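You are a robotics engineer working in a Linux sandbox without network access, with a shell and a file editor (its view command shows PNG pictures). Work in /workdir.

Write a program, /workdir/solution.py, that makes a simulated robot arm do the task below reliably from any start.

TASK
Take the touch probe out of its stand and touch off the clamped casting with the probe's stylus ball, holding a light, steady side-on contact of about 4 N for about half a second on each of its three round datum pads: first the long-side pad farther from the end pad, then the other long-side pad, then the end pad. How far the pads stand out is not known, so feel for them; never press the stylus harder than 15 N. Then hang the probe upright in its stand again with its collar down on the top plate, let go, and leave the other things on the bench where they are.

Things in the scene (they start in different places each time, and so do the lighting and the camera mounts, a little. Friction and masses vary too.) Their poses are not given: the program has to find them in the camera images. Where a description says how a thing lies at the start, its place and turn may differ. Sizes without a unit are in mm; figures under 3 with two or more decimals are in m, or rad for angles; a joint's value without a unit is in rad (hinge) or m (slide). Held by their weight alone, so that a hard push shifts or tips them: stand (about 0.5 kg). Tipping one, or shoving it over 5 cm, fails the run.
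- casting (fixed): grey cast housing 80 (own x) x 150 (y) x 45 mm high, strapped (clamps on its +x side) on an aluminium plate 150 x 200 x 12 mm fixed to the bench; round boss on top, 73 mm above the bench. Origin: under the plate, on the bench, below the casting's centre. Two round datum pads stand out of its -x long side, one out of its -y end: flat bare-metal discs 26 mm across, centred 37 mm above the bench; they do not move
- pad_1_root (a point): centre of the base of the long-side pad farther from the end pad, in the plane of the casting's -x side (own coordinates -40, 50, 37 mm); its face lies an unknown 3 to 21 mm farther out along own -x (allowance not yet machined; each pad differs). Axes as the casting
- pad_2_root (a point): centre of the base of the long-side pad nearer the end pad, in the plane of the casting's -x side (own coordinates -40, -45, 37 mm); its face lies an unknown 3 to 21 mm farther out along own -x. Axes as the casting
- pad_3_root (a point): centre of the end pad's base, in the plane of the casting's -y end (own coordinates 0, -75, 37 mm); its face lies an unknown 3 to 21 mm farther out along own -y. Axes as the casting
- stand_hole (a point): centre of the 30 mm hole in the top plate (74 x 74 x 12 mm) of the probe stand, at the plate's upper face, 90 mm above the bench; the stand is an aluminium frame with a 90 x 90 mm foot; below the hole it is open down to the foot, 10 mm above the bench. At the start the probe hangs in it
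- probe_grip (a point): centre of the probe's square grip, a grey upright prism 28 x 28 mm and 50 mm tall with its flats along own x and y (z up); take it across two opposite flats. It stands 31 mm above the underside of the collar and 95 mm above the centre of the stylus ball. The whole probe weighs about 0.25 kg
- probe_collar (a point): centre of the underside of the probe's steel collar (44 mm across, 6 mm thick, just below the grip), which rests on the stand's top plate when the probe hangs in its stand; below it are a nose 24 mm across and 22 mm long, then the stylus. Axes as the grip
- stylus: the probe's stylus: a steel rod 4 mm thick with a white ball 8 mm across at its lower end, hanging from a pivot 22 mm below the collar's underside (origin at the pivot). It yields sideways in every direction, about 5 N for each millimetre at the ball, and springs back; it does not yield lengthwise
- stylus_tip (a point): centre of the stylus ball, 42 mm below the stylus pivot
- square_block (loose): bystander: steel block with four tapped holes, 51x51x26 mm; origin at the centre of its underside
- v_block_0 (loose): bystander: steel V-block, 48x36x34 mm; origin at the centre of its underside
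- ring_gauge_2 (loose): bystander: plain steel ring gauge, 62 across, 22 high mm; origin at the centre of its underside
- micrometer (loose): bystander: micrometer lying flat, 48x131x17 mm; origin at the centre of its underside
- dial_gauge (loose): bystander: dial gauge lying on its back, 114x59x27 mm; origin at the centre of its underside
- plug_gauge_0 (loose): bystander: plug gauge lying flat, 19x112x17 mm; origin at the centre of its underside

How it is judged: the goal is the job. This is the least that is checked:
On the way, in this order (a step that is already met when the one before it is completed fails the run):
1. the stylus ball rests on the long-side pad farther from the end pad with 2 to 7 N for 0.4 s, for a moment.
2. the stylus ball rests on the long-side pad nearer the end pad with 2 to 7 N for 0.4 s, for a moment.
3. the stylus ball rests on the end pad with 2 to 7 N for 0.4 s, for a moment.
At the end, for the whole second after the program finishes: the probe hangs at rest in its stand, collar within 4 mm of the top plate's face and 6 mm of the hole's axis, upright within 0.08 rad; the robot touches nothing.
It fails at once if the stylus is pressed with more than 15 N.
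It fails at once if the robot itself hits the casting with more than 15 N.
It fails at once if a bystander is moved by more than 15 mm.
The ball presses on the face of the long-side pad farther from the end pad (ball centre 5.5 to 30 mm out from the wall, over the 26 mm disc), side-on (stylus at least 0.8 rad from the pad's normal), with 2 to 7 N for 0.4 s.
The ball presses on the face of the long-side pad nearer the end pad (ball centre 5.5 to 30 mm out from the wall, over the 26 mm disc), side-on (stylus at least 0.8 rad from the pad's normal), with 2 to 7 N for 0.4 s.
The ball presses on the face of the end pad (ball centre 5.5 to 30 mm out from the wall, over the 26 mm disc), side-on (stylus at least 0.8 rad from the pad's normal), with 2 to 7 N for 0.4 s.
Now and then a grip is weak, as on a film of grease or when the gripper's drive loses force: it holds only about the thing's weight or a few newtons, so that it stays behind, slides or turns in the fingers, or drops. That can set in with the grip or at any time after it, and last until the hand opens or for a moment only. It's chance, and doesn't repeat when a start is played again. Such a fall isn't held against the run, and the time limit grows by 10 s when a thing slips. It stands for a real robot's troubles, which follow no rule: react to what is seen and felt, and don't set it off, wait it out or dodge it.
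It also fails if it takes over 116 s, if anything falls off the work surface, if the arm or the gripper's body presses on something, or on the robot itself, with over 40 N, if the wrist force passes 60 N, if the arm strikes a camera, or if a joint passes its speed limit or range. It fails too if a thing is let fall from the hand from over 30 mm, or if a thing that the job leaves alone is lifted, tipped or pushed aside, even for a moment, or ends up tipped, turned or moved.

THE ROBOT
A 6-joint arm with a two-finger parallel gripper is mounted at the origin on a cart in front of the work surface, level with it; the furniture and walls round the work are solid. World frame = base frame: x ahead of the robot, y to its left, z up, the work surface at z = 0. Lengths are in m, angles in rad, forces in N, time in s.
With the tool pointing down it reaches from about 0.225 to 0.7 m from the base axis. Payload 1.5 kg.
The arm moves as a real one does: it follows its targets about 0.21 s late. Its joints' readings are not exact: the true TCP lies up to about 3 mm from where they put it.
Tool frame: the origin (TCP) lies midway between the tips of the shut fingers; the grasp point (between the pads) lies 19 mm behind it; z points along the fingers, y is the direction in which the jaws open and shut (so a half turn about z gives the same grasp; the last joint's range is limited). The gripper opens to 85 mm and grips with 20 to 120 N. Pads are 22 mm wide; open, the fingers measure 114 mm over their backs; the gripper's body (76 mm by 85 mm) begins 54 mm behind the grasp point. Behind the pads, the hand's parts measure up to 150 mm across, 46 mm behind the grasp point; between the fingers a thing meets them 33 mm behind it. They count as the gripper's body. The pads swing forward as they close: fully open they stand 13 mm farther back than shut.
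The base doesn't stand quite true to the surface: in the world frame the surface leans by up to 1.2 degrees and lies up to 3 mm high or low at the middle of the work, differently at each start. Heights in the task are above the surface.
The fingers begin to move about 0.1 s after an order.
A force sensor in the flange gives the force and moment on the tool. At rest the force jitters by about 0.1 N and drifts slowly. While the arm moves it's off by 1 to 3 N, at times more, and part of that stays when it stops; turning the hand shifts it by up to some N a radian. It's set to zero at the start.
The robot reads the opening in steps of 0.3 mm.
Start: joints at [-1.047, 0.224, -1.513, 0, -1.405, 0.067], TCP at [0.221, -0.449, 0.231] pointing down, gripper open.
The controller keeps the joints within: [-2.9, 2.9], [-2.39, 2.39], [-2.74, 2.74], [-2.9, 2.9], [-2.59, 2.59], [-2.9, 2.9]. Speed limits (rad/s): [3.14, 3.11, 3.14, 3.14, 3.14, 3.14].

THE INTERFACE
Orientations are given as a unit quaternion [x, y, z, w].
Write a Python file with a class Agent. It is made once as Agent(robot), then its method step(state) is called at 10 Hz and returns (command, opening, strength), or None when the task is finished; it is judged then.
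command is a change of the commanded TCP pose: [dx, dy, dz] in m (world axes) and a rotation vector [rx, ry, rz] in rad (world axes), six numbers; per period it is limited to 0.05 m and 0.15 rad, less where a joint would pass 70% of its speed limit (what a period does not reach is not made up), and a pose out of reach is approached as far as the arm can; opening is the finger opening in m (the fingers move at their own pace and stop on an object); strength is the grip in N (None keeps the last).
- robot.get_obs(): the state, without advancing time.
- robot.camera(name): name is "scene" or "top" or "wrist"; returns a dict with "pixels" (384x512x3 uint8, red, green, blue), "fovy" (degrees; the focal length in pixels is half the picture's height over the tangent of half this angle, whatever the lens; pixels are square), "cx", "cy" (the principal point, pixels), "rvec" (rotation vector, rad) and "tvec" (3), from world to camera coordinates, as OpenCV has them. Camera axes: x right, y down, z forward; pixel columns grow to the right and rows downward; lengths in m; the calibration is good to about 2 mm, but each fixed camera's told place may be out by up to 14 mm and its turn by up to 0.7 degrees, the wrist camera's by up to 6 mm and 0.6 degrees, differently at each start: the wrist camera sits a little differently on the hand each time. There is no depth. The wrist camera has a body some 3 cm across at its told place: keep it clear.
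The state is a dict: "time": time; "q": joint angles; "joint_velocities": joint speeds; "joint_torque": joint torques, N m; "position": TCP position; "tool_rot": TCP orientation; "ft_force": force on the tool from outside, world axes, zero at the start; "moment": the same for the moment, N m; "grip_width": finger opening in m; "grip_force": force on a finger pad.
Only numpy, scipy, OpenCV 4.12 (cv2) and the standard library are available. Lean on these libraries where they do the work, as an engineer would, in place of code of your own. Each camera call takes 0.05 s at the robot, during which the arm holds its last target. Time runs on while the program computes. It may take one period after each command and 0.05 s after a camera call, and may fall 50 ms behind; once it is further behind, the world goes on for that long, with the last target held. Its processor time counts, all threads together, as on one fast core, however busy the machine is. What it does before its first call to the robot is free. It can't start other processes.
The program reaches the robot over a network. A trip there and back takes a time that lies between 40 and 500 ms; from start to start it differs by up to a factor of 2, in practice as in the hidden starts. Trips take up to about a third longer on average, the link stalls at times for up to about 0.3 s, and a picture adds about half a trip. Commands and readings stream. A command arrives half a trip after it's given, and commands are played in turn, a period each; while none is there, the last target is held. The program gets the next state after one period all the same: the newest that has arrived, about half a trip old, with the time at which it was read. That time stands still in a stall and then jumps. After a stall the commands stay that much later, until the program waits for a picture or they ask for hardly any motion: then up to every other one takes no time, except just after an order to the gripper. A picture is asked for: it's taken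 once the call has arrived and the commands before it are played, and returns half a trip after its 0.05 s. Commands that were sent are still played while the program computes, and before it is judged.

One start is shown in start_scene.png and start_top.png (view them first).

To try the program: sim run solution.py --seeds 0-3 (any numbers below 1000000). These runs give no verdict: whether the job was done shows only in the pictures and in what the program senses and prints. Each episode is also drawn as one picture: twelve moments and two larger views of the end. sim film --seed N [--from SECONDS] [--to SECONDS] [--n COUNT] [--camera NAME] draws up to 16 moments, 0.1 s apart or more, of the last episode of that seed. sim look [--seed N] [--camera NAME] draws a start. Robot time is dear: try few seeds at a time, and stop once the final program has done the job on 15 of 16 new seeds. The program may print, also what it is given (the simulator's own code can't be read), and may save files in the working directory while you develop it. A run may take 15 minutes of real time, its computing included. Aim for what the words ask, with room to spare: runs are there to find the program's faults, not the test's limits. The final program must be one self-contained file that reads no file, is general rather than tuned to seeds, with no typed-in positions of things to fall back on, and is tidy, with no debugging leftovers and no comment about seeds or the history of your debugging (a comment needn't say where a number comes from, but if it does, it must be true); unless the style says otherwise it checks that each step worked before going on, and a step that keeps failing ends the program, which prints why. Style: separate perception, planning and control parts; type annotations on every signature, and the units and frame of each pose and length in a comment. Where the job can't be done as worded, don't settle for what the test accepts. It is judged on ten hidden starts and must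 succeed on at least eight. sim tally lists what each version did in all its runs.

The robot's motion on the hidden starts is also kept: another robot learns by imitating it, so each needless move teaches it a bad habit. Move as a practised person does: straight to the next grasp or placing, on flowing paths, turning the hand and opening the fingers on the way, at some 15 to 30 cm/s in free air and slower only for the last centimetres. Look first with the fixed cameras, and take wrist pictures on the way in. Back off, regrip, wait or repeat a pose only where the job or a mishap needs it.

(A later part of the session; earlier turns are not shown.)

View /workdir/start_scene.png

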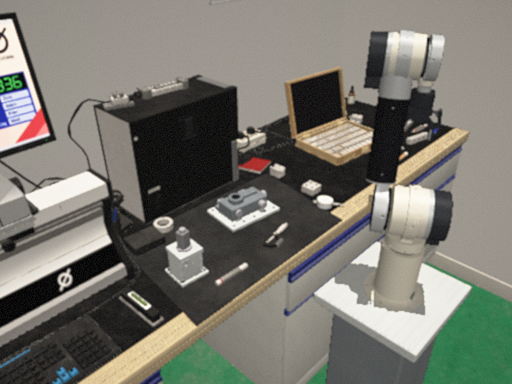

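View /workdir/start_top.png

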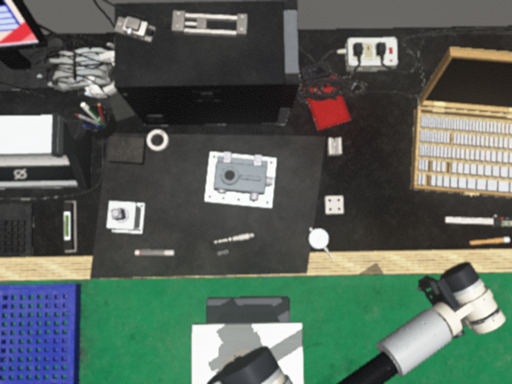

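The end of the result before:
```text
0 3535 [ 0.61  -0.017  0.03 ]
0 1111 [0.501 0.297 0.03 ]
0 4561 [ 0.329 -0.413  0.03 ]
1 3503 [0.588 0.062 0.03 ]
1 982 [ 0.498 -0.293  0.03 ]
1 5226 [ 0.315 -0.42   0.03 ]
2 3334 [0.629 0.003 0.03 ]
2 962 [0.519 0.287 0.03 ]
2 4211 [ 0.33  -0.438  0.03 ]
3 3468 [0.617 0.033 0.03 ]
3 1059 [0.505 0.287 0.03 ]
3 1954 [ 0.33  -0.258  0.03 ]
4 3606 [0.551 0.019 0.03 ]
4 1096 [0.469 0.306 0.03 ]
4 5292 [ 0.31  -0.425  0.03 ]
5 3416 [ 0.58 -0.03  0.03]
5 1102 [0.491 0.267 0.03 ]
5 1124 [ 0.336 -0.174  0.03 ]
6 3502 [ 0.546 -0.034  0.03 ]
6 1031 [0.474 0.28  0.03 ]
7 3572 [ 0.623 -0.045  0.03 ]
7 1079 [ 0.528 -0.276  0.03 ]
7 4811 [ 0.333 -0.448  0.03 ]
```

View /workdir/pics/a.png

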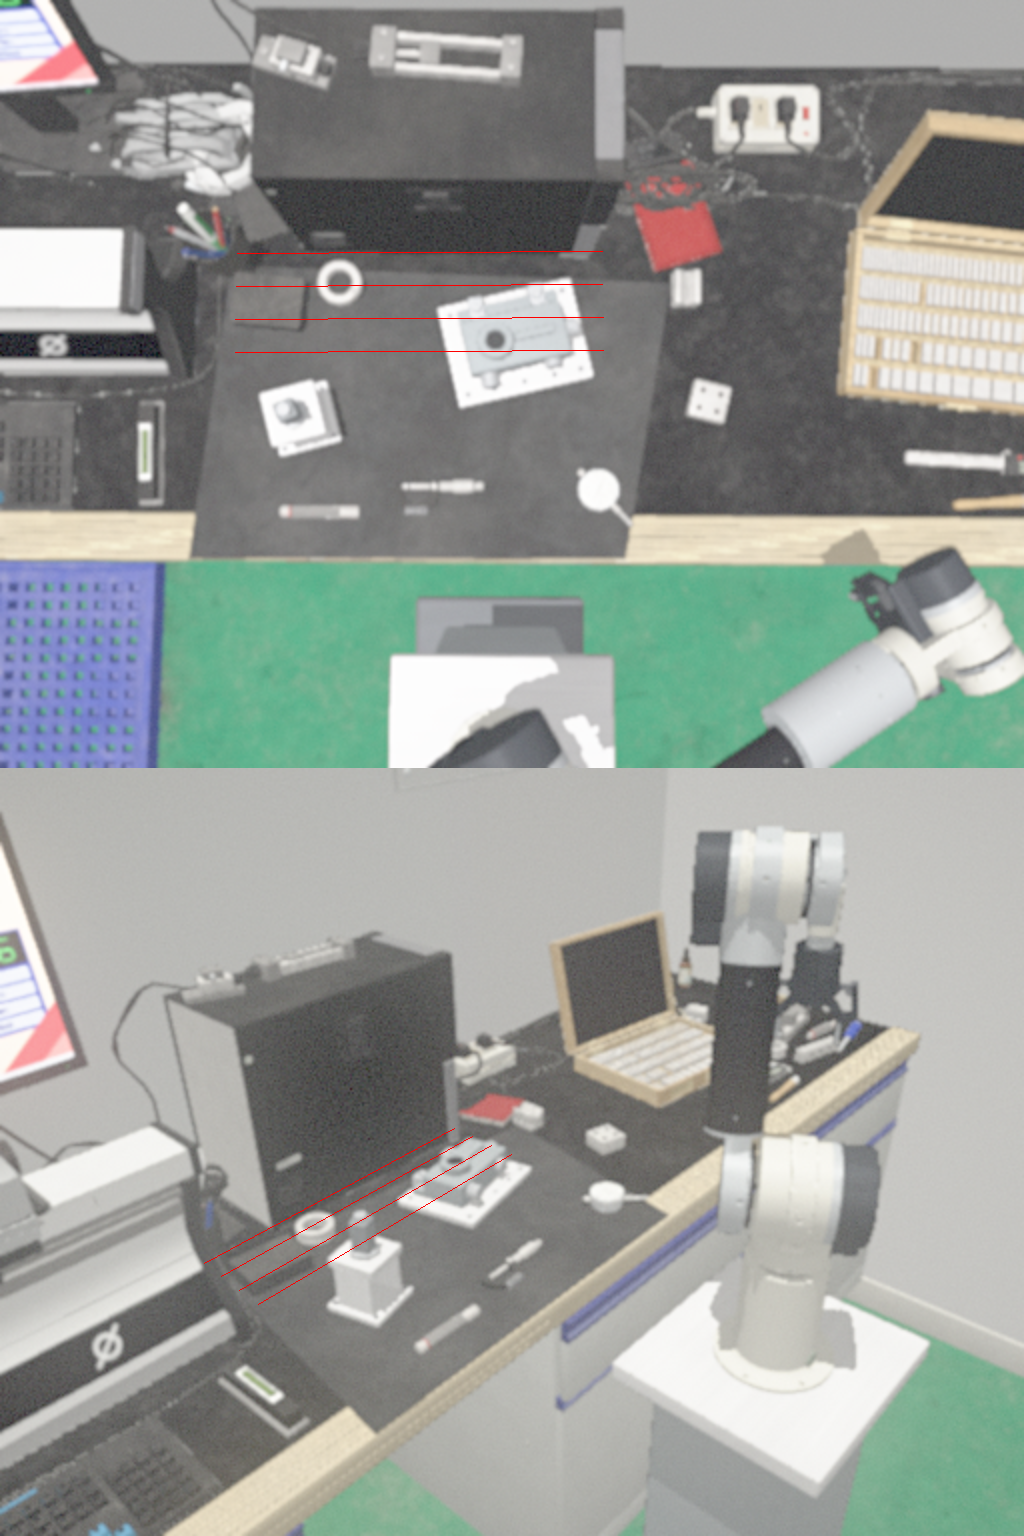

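```bash
cd /workdir; cat > dev/ex1.py <<'E'
import pickle,time,os,numpy as np,cv2
from scipy.spatial.transform import Rotation as R
def K(c):
    f=192/np.tan(np.radians(c['fovy'])/2);return np.array([[f,0,c['cx']],[0,f,c['cy']],[0,0,1]])
def back(c,uv,z):
    Rm=R.from_rotvec(c['rvec']).as_matrix();p=-Rm.T@c['tvec'];d=Rm.T@np.linalg.solve(K(c),[*uv,1]);return p+d*(z-p[2])/d[2]
def down(y): return R.from_euler('z',y)*R.from_euler('x',np.pi)
class Agent:
    def __init__(s,robot):
        s.r=robot;s.g=s.run();s.log=[];s.pics=[];s.op=.085;s.tag=''
    def step(s,st):
        s.st=st
        c=next(s.g,None)
        if c is None:
            key=int(abs(s.pics[0]['tvec'][1])*1e5)
            pickle.dump((s.log,s.pics),open(f'/workdir/data/ex1_{key}.pkl','wb'));print(key);return None
        s.log.append((st,s.p.copy(),s.R.as_quat(),s.tag))
        return c,s.op,60
    def pic(s,n,tag=''):
        c=s.r.camera(n);c['name']=n;c['st']=s.r.get_obs();c['tag']=tag;s.pics.append(c);return c
    def move(s,p,yaw,v=.25):
        p0=s.p.copy();R0=s.R;rv=(down(yaw)*R0.inv()).as_rotvec()
        n=int(np.ceil(max(np.linalg.norm(p-p0)/v,np.linalg.norm(rv)/1.0)*15))+1
        for i in range(1,n+1):
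            t=i/n;t=t*t*(3-2*t);pn=p0+(p-p0)*t;Rn=R.from_rotvec(rv*t)*R0
            c=np.r_[pn-s.p,(Rn*s.R.inv()).as_rotvec()];s.p=pn;s.R=Rn;yield c
    def wait(s,n):
        for i in range(n): yield np.zeros(6)
    def run(s):
        s.p=s.st['position'].copy();s.R=R.from_quat(s.st['tool_rot'])
        c=s.pic('top');s.pic('scene');s.pic('wrist')
        n,l,st,ce=cv2.connectedComponentsWithStats((c['pixels'].min(2)>110).astype(np.uint8))
        for i in range(1,n):
            p=back(c,ce[i],0.03)
            if .4<p[0]<.7 and abs(p[1])<.4:
                if st[i,4]>2500: C=p
                elif st[i,4]>700: S=back(c,ce[i],.07)
        C[2]=0;S[2]=0;d=np.radians
        for off,y in(((0,-.05,.27),-90),((0,0,.22),-90),((0,0,.185),-90),((0,0,.22),-10)):
            yield from s.move(S+off,d(y));s.pic('wrist','moving');yield from s.wait(5);s.pic('wrist','stand')
        for off,y in(((-.06,.1*np.sign(S[1]),.27),-90),((-.07,.05,.22),-135),((-.07,-.03,.19),-135),((-.07,.05,.13),-135),((-.02,-.11,.13),-135)):
            yield from s.move(C+off,d(y));yield from s.wait(5);s.pic('wrist','cast')
        s.op=.028
        yield from s.move(C+(-.09,0,.15),d(-135));yield from s.wait(10);s.pic('wrist','closed')
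        for dv in((.0004,0,0),(-.0004,0,0),(0,.0004,0),(0,-.0004,0)):
            s.tag='creep'
            for i in range(20):
                s.p=s.p+dv;yield np.r_[dv,0,0,0]
            s.tag='rest';yield from s.wait(10)
E
sim run dev/ex1.py --seeds 0-1; ls data
```

```text
seed 0: ran (39.84 s)
  peaks (forces smoothed over 0.04 s; joint_speed as a share of its limit): {'wrist_N': 0.77, 'joint_speed': 0.29}
  printed:
    53368
seed 1: ran (37.27 s)
  peaks (forces smoothed over 0.04 s; joint_speed as a share of its limit): {'wrist_N': 0.9, 'joint_speed': 0.38}
  printed:
    49040
seed 0 drawn, picture: /workdir/pics/film_10_0.png
seed 1 drawn, picture: /workdir/pics/film_10_1.png
2 run
ex1_49040.pkl
ex1_53368.pkl
s0.pkl
s1.pkl
s2.pkl
s3.pkl
s4.pkl
s5.pkl
s6.pkl
s7.pkl
```

```bash
cd /workdir; mv data/ex1_53368.pkl data/e0.pkl; mv data/ex1_49040.pkl data/e1.pkl; python3 -c "import matplotlib" ; cat > dev/plot.py <<'E'
import numpy as np,cv2
def plot(t,panels,fn,W=1600,H=260):
    ims=[]
    for name,Y in panels:
        Y=np.array(Y,float).reshape(len(t),-1);im=np.full((H,W,3),255,np.uint8);lo,hi=np.nanmin(Y),np.nanmax(Y);hi+=1e-9
        X=lambda x:(60+(x-t[0])/(t[-1]-t[0])*(W-70)); Yp=lambda y:H-15-(y-lo)/(hi-lo)*(H-30)
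        for v in np.linspace(lo,hi,7):
            cv2.line(im,(60,int(Yp(v))),(W,int(Yp(v))),(225,)*3);cv2.putText(im,'%.3g'%v,(0,int(Yp(v))),0,.4,(0,0,0))
        for v in range(int(t[0])+1,int(t[-1])+1,1 if t[-1]-t[0]<30 else 2):
            cv2.line(im,(int(X(v)),0),(int(X(v)),H),(235,)*3);cv2.putText(im,str(v),(int(X(v)),H-2),0,.4,(0,0,0))
        for k in range(Y.shape[1]):
            cv2.polylines(im,[np.c_[X(np.array(t)),Yp(Y[:,k])].astype(np.int32)],False,[(0,0,255),(0,160,0),(255,0,0),(0,0,0),(0,160,200),(200,0,200)][k%6],1,cv2.LINE_AA)
        cv2.putText(im,name,(70,14),0,.5,(0,0,0));ims.append(im)
    cv2.imwrite(fn,np.vstack(ims))
E
cat > dev/v3.py <<'E'
import pickle,numpy as np,cv2
from plot import plot
P=[]
for s in (0,1):
    log,pics=pickle.load(open(f'data/e{s}.pkl','rb'))
    W=[p['pixels'][:,:,::-1] for p in pics if p['name']=='wrist'][1:]
    W=W[:1]+W[1:8:2]+W[8:]+[W[0]*0]
    cv2.imwrite(f'pics/w{s}.png',np.vstack([np.hstack(W[i:i+3]) for i in range(0,12,3)]))
    t=[l[0]['time'] for l in log]
    plot(t,[('pos',[l[0]['position'] for l in log]),('err',[np.clip(l[0]['position']-l[1],-.003,.003) for l in log]),('F',[l[0]['ft_force'] for l in log]),('M',[l[0]['moment'] for l in log]),('dt',np.diff(t,prepend=0).clip(0,.4))],f'pics/p{s}.png')
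E
python3 dev/v3.py
```

View /workdir/pics/w0.png

View /workdir/pics/w1.png

View /workdir/pics/p0.png

View /workdir/pics/p1.png

```text
Traceback (most recent call last):
  File "<string>", line 1, in <module>
    import matplotlib
ModuleNotFoundError: No module named 'matplotlib'
```

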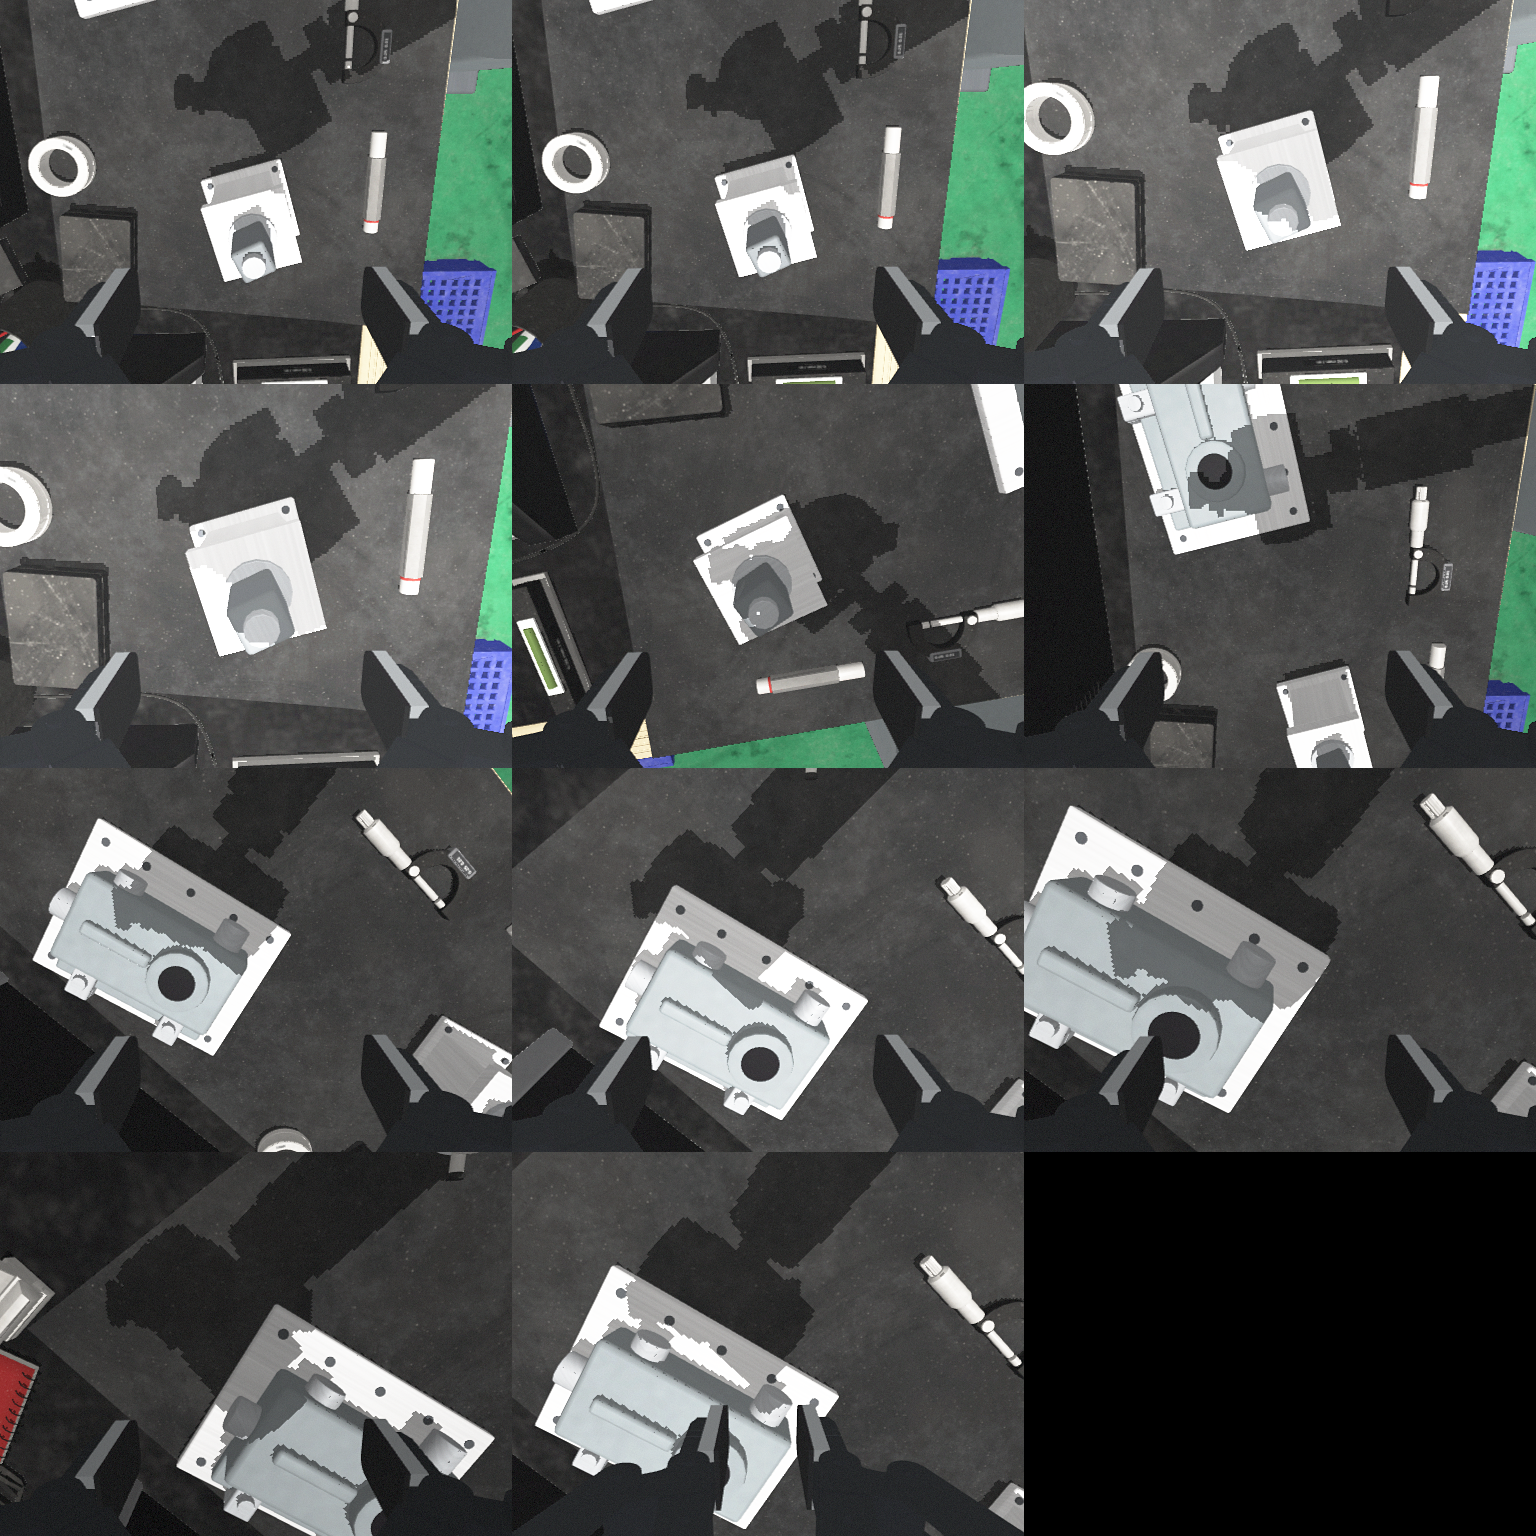

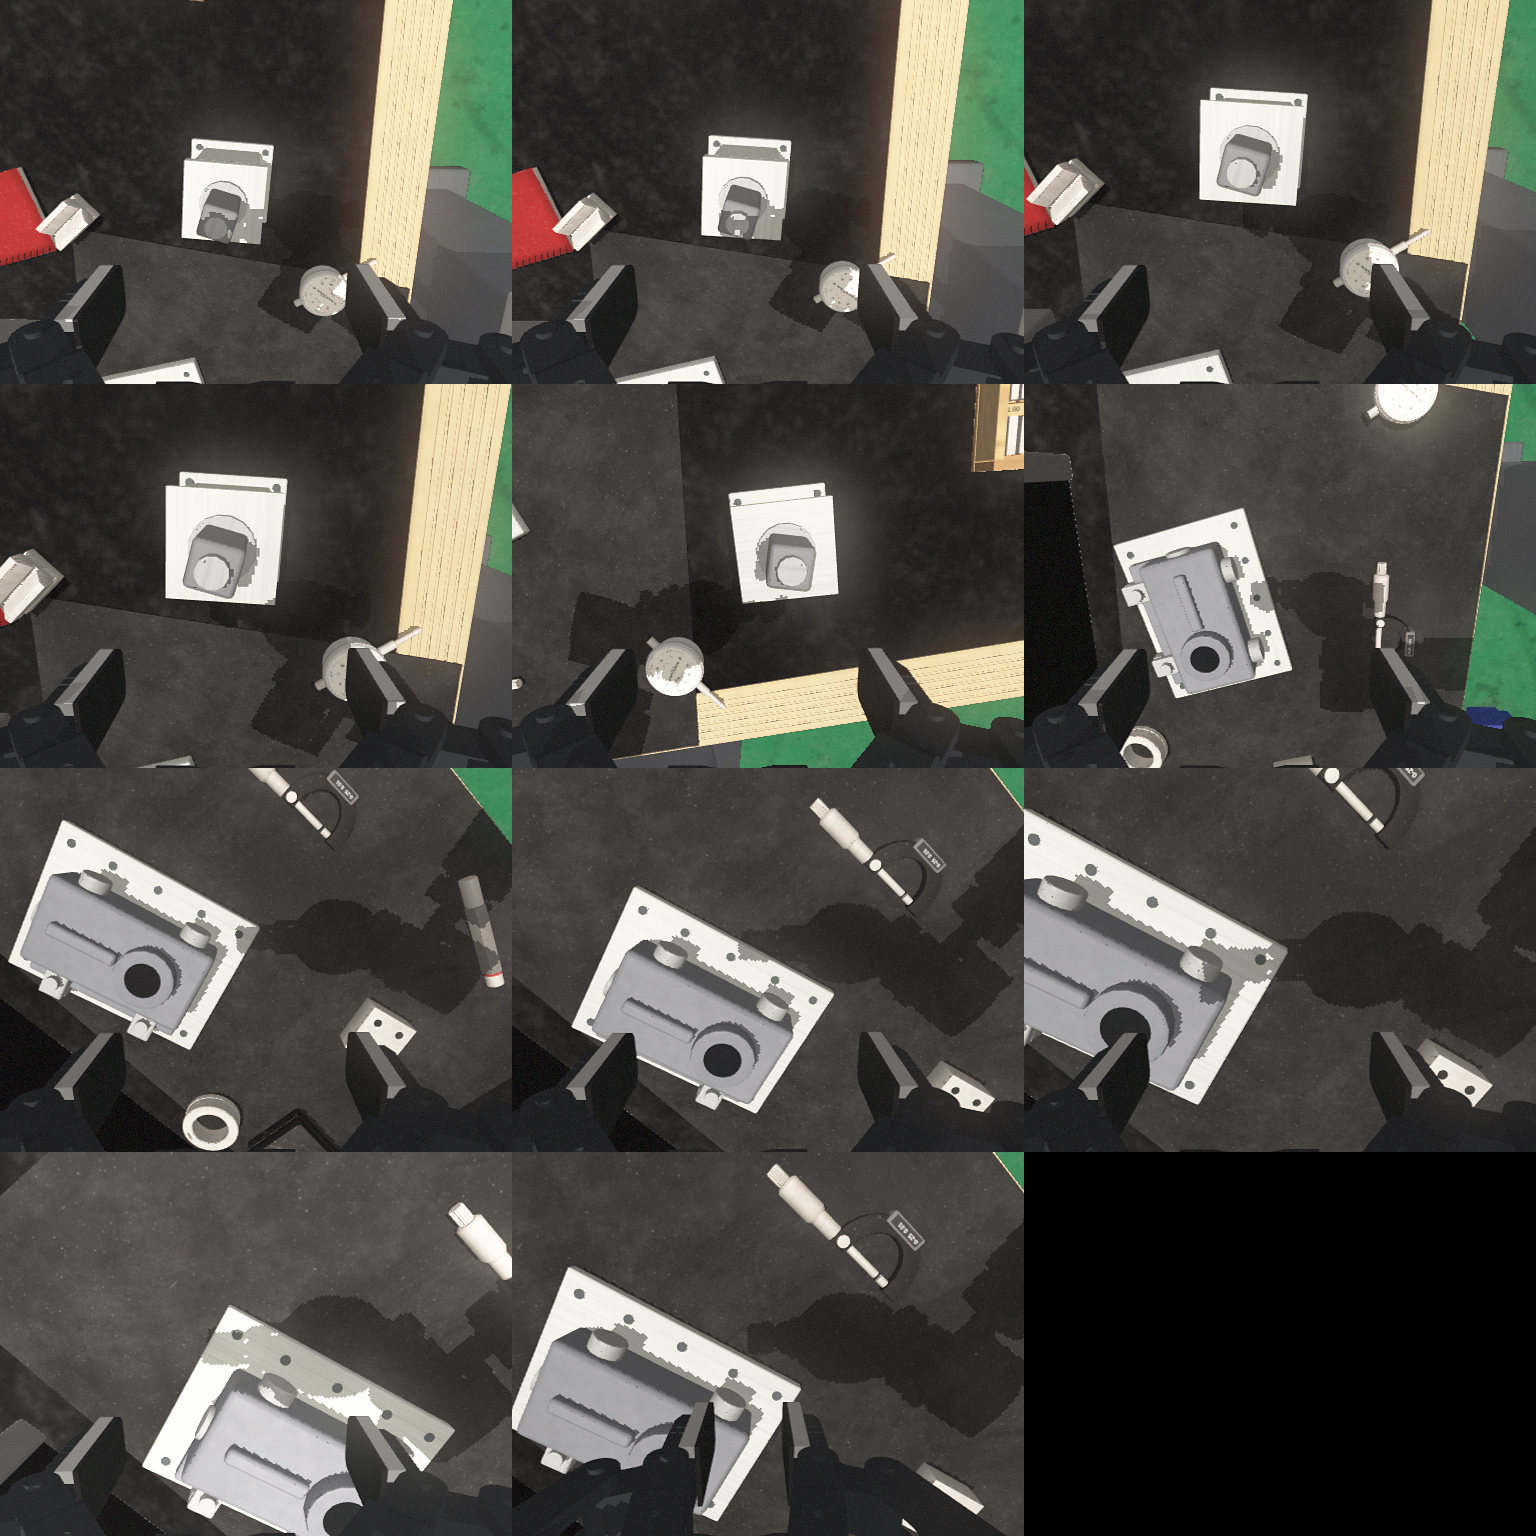

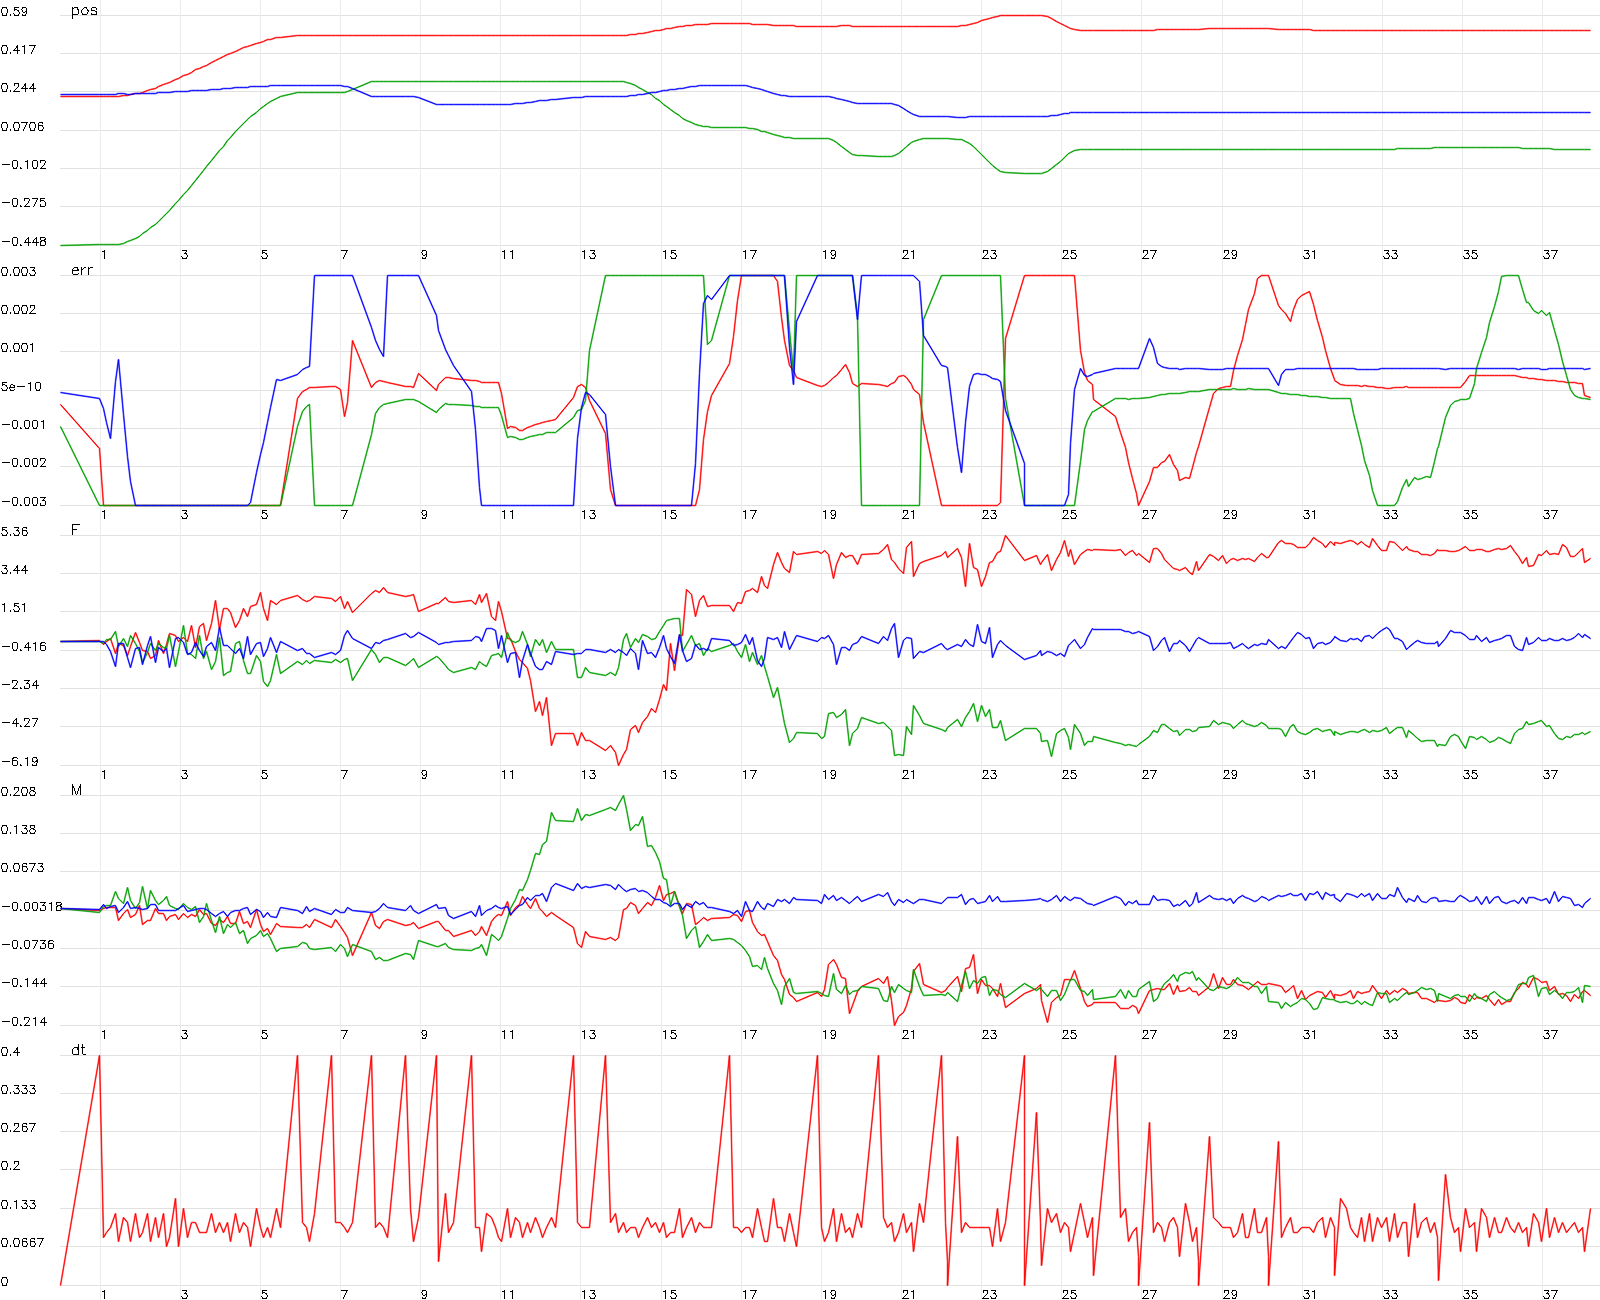

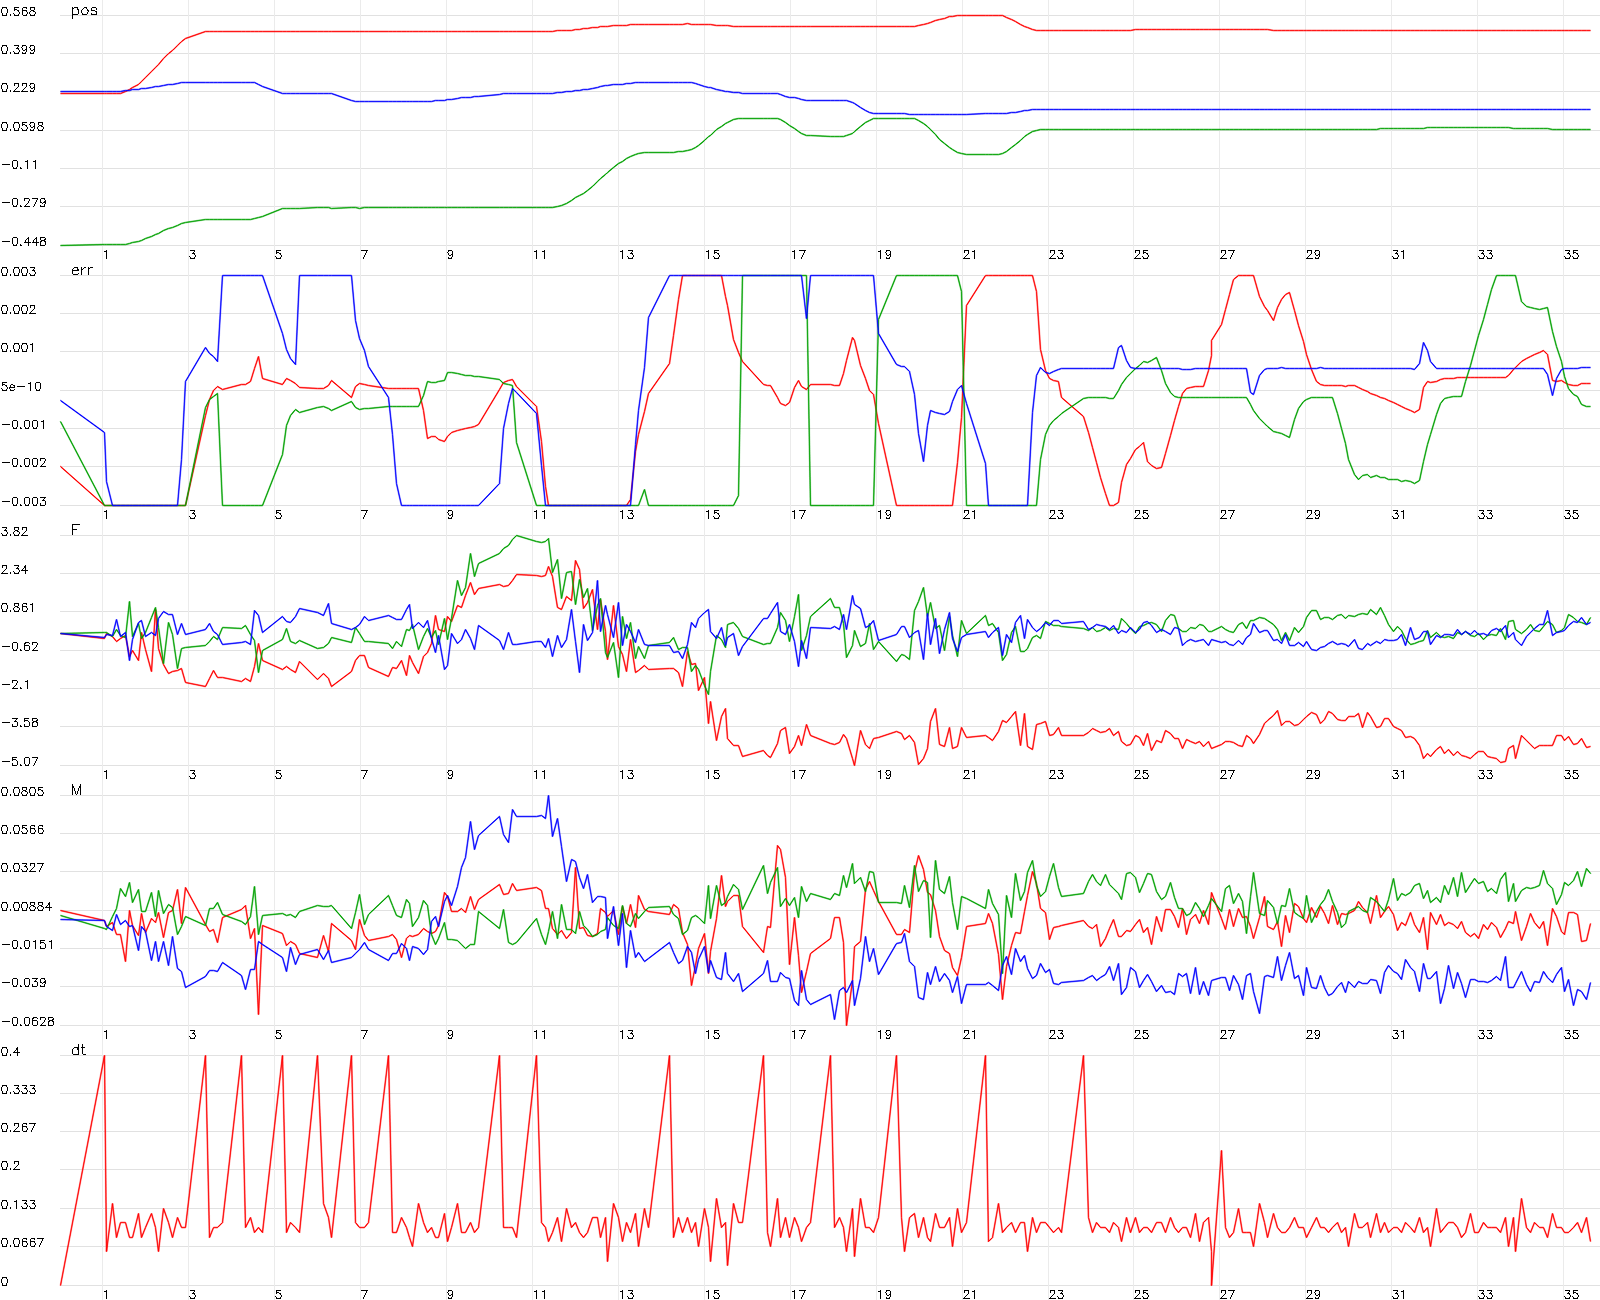

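```bash
cd /workdir; cat > dev/v4.py <<'E'
import pickle,numpy as np,cv2
def W(s): return [p for p in pickle.load(open(f'data/e{s}.pkl','rb'))[1] if p['name']=='wrist']
a,b=W(0),W(1)
def z(p,x,y,w,h,k,g=1): return cv2.resize((255*(p['pixels'][y:y+h,x:x+w,::-1]/255.)**g).astype(np.uint8),None,fx=k,fy=k,interpolation=cv2.INTER_CUBIC)
cv2.imwrite('pics/a.png',np.vstack([np.hstack([z(a[6],160,100,190,190,4),z(b[6],130,60,190,190,4)]),np.hstack([z(a[8],160,90,190,190,4),z(a[2],160,130,190,190,4)]),z(a[6],60,250,380,134,4,.5)]))
cv2.imwrite('pics/b.png',np.vstack([z(a[11],60,100,380,260,4),z(b[11],40,100,380,260,4)]))
E
python3 dev/v4.py
```

View /workdir/pics/a.png

View /workdir/pics/b.png

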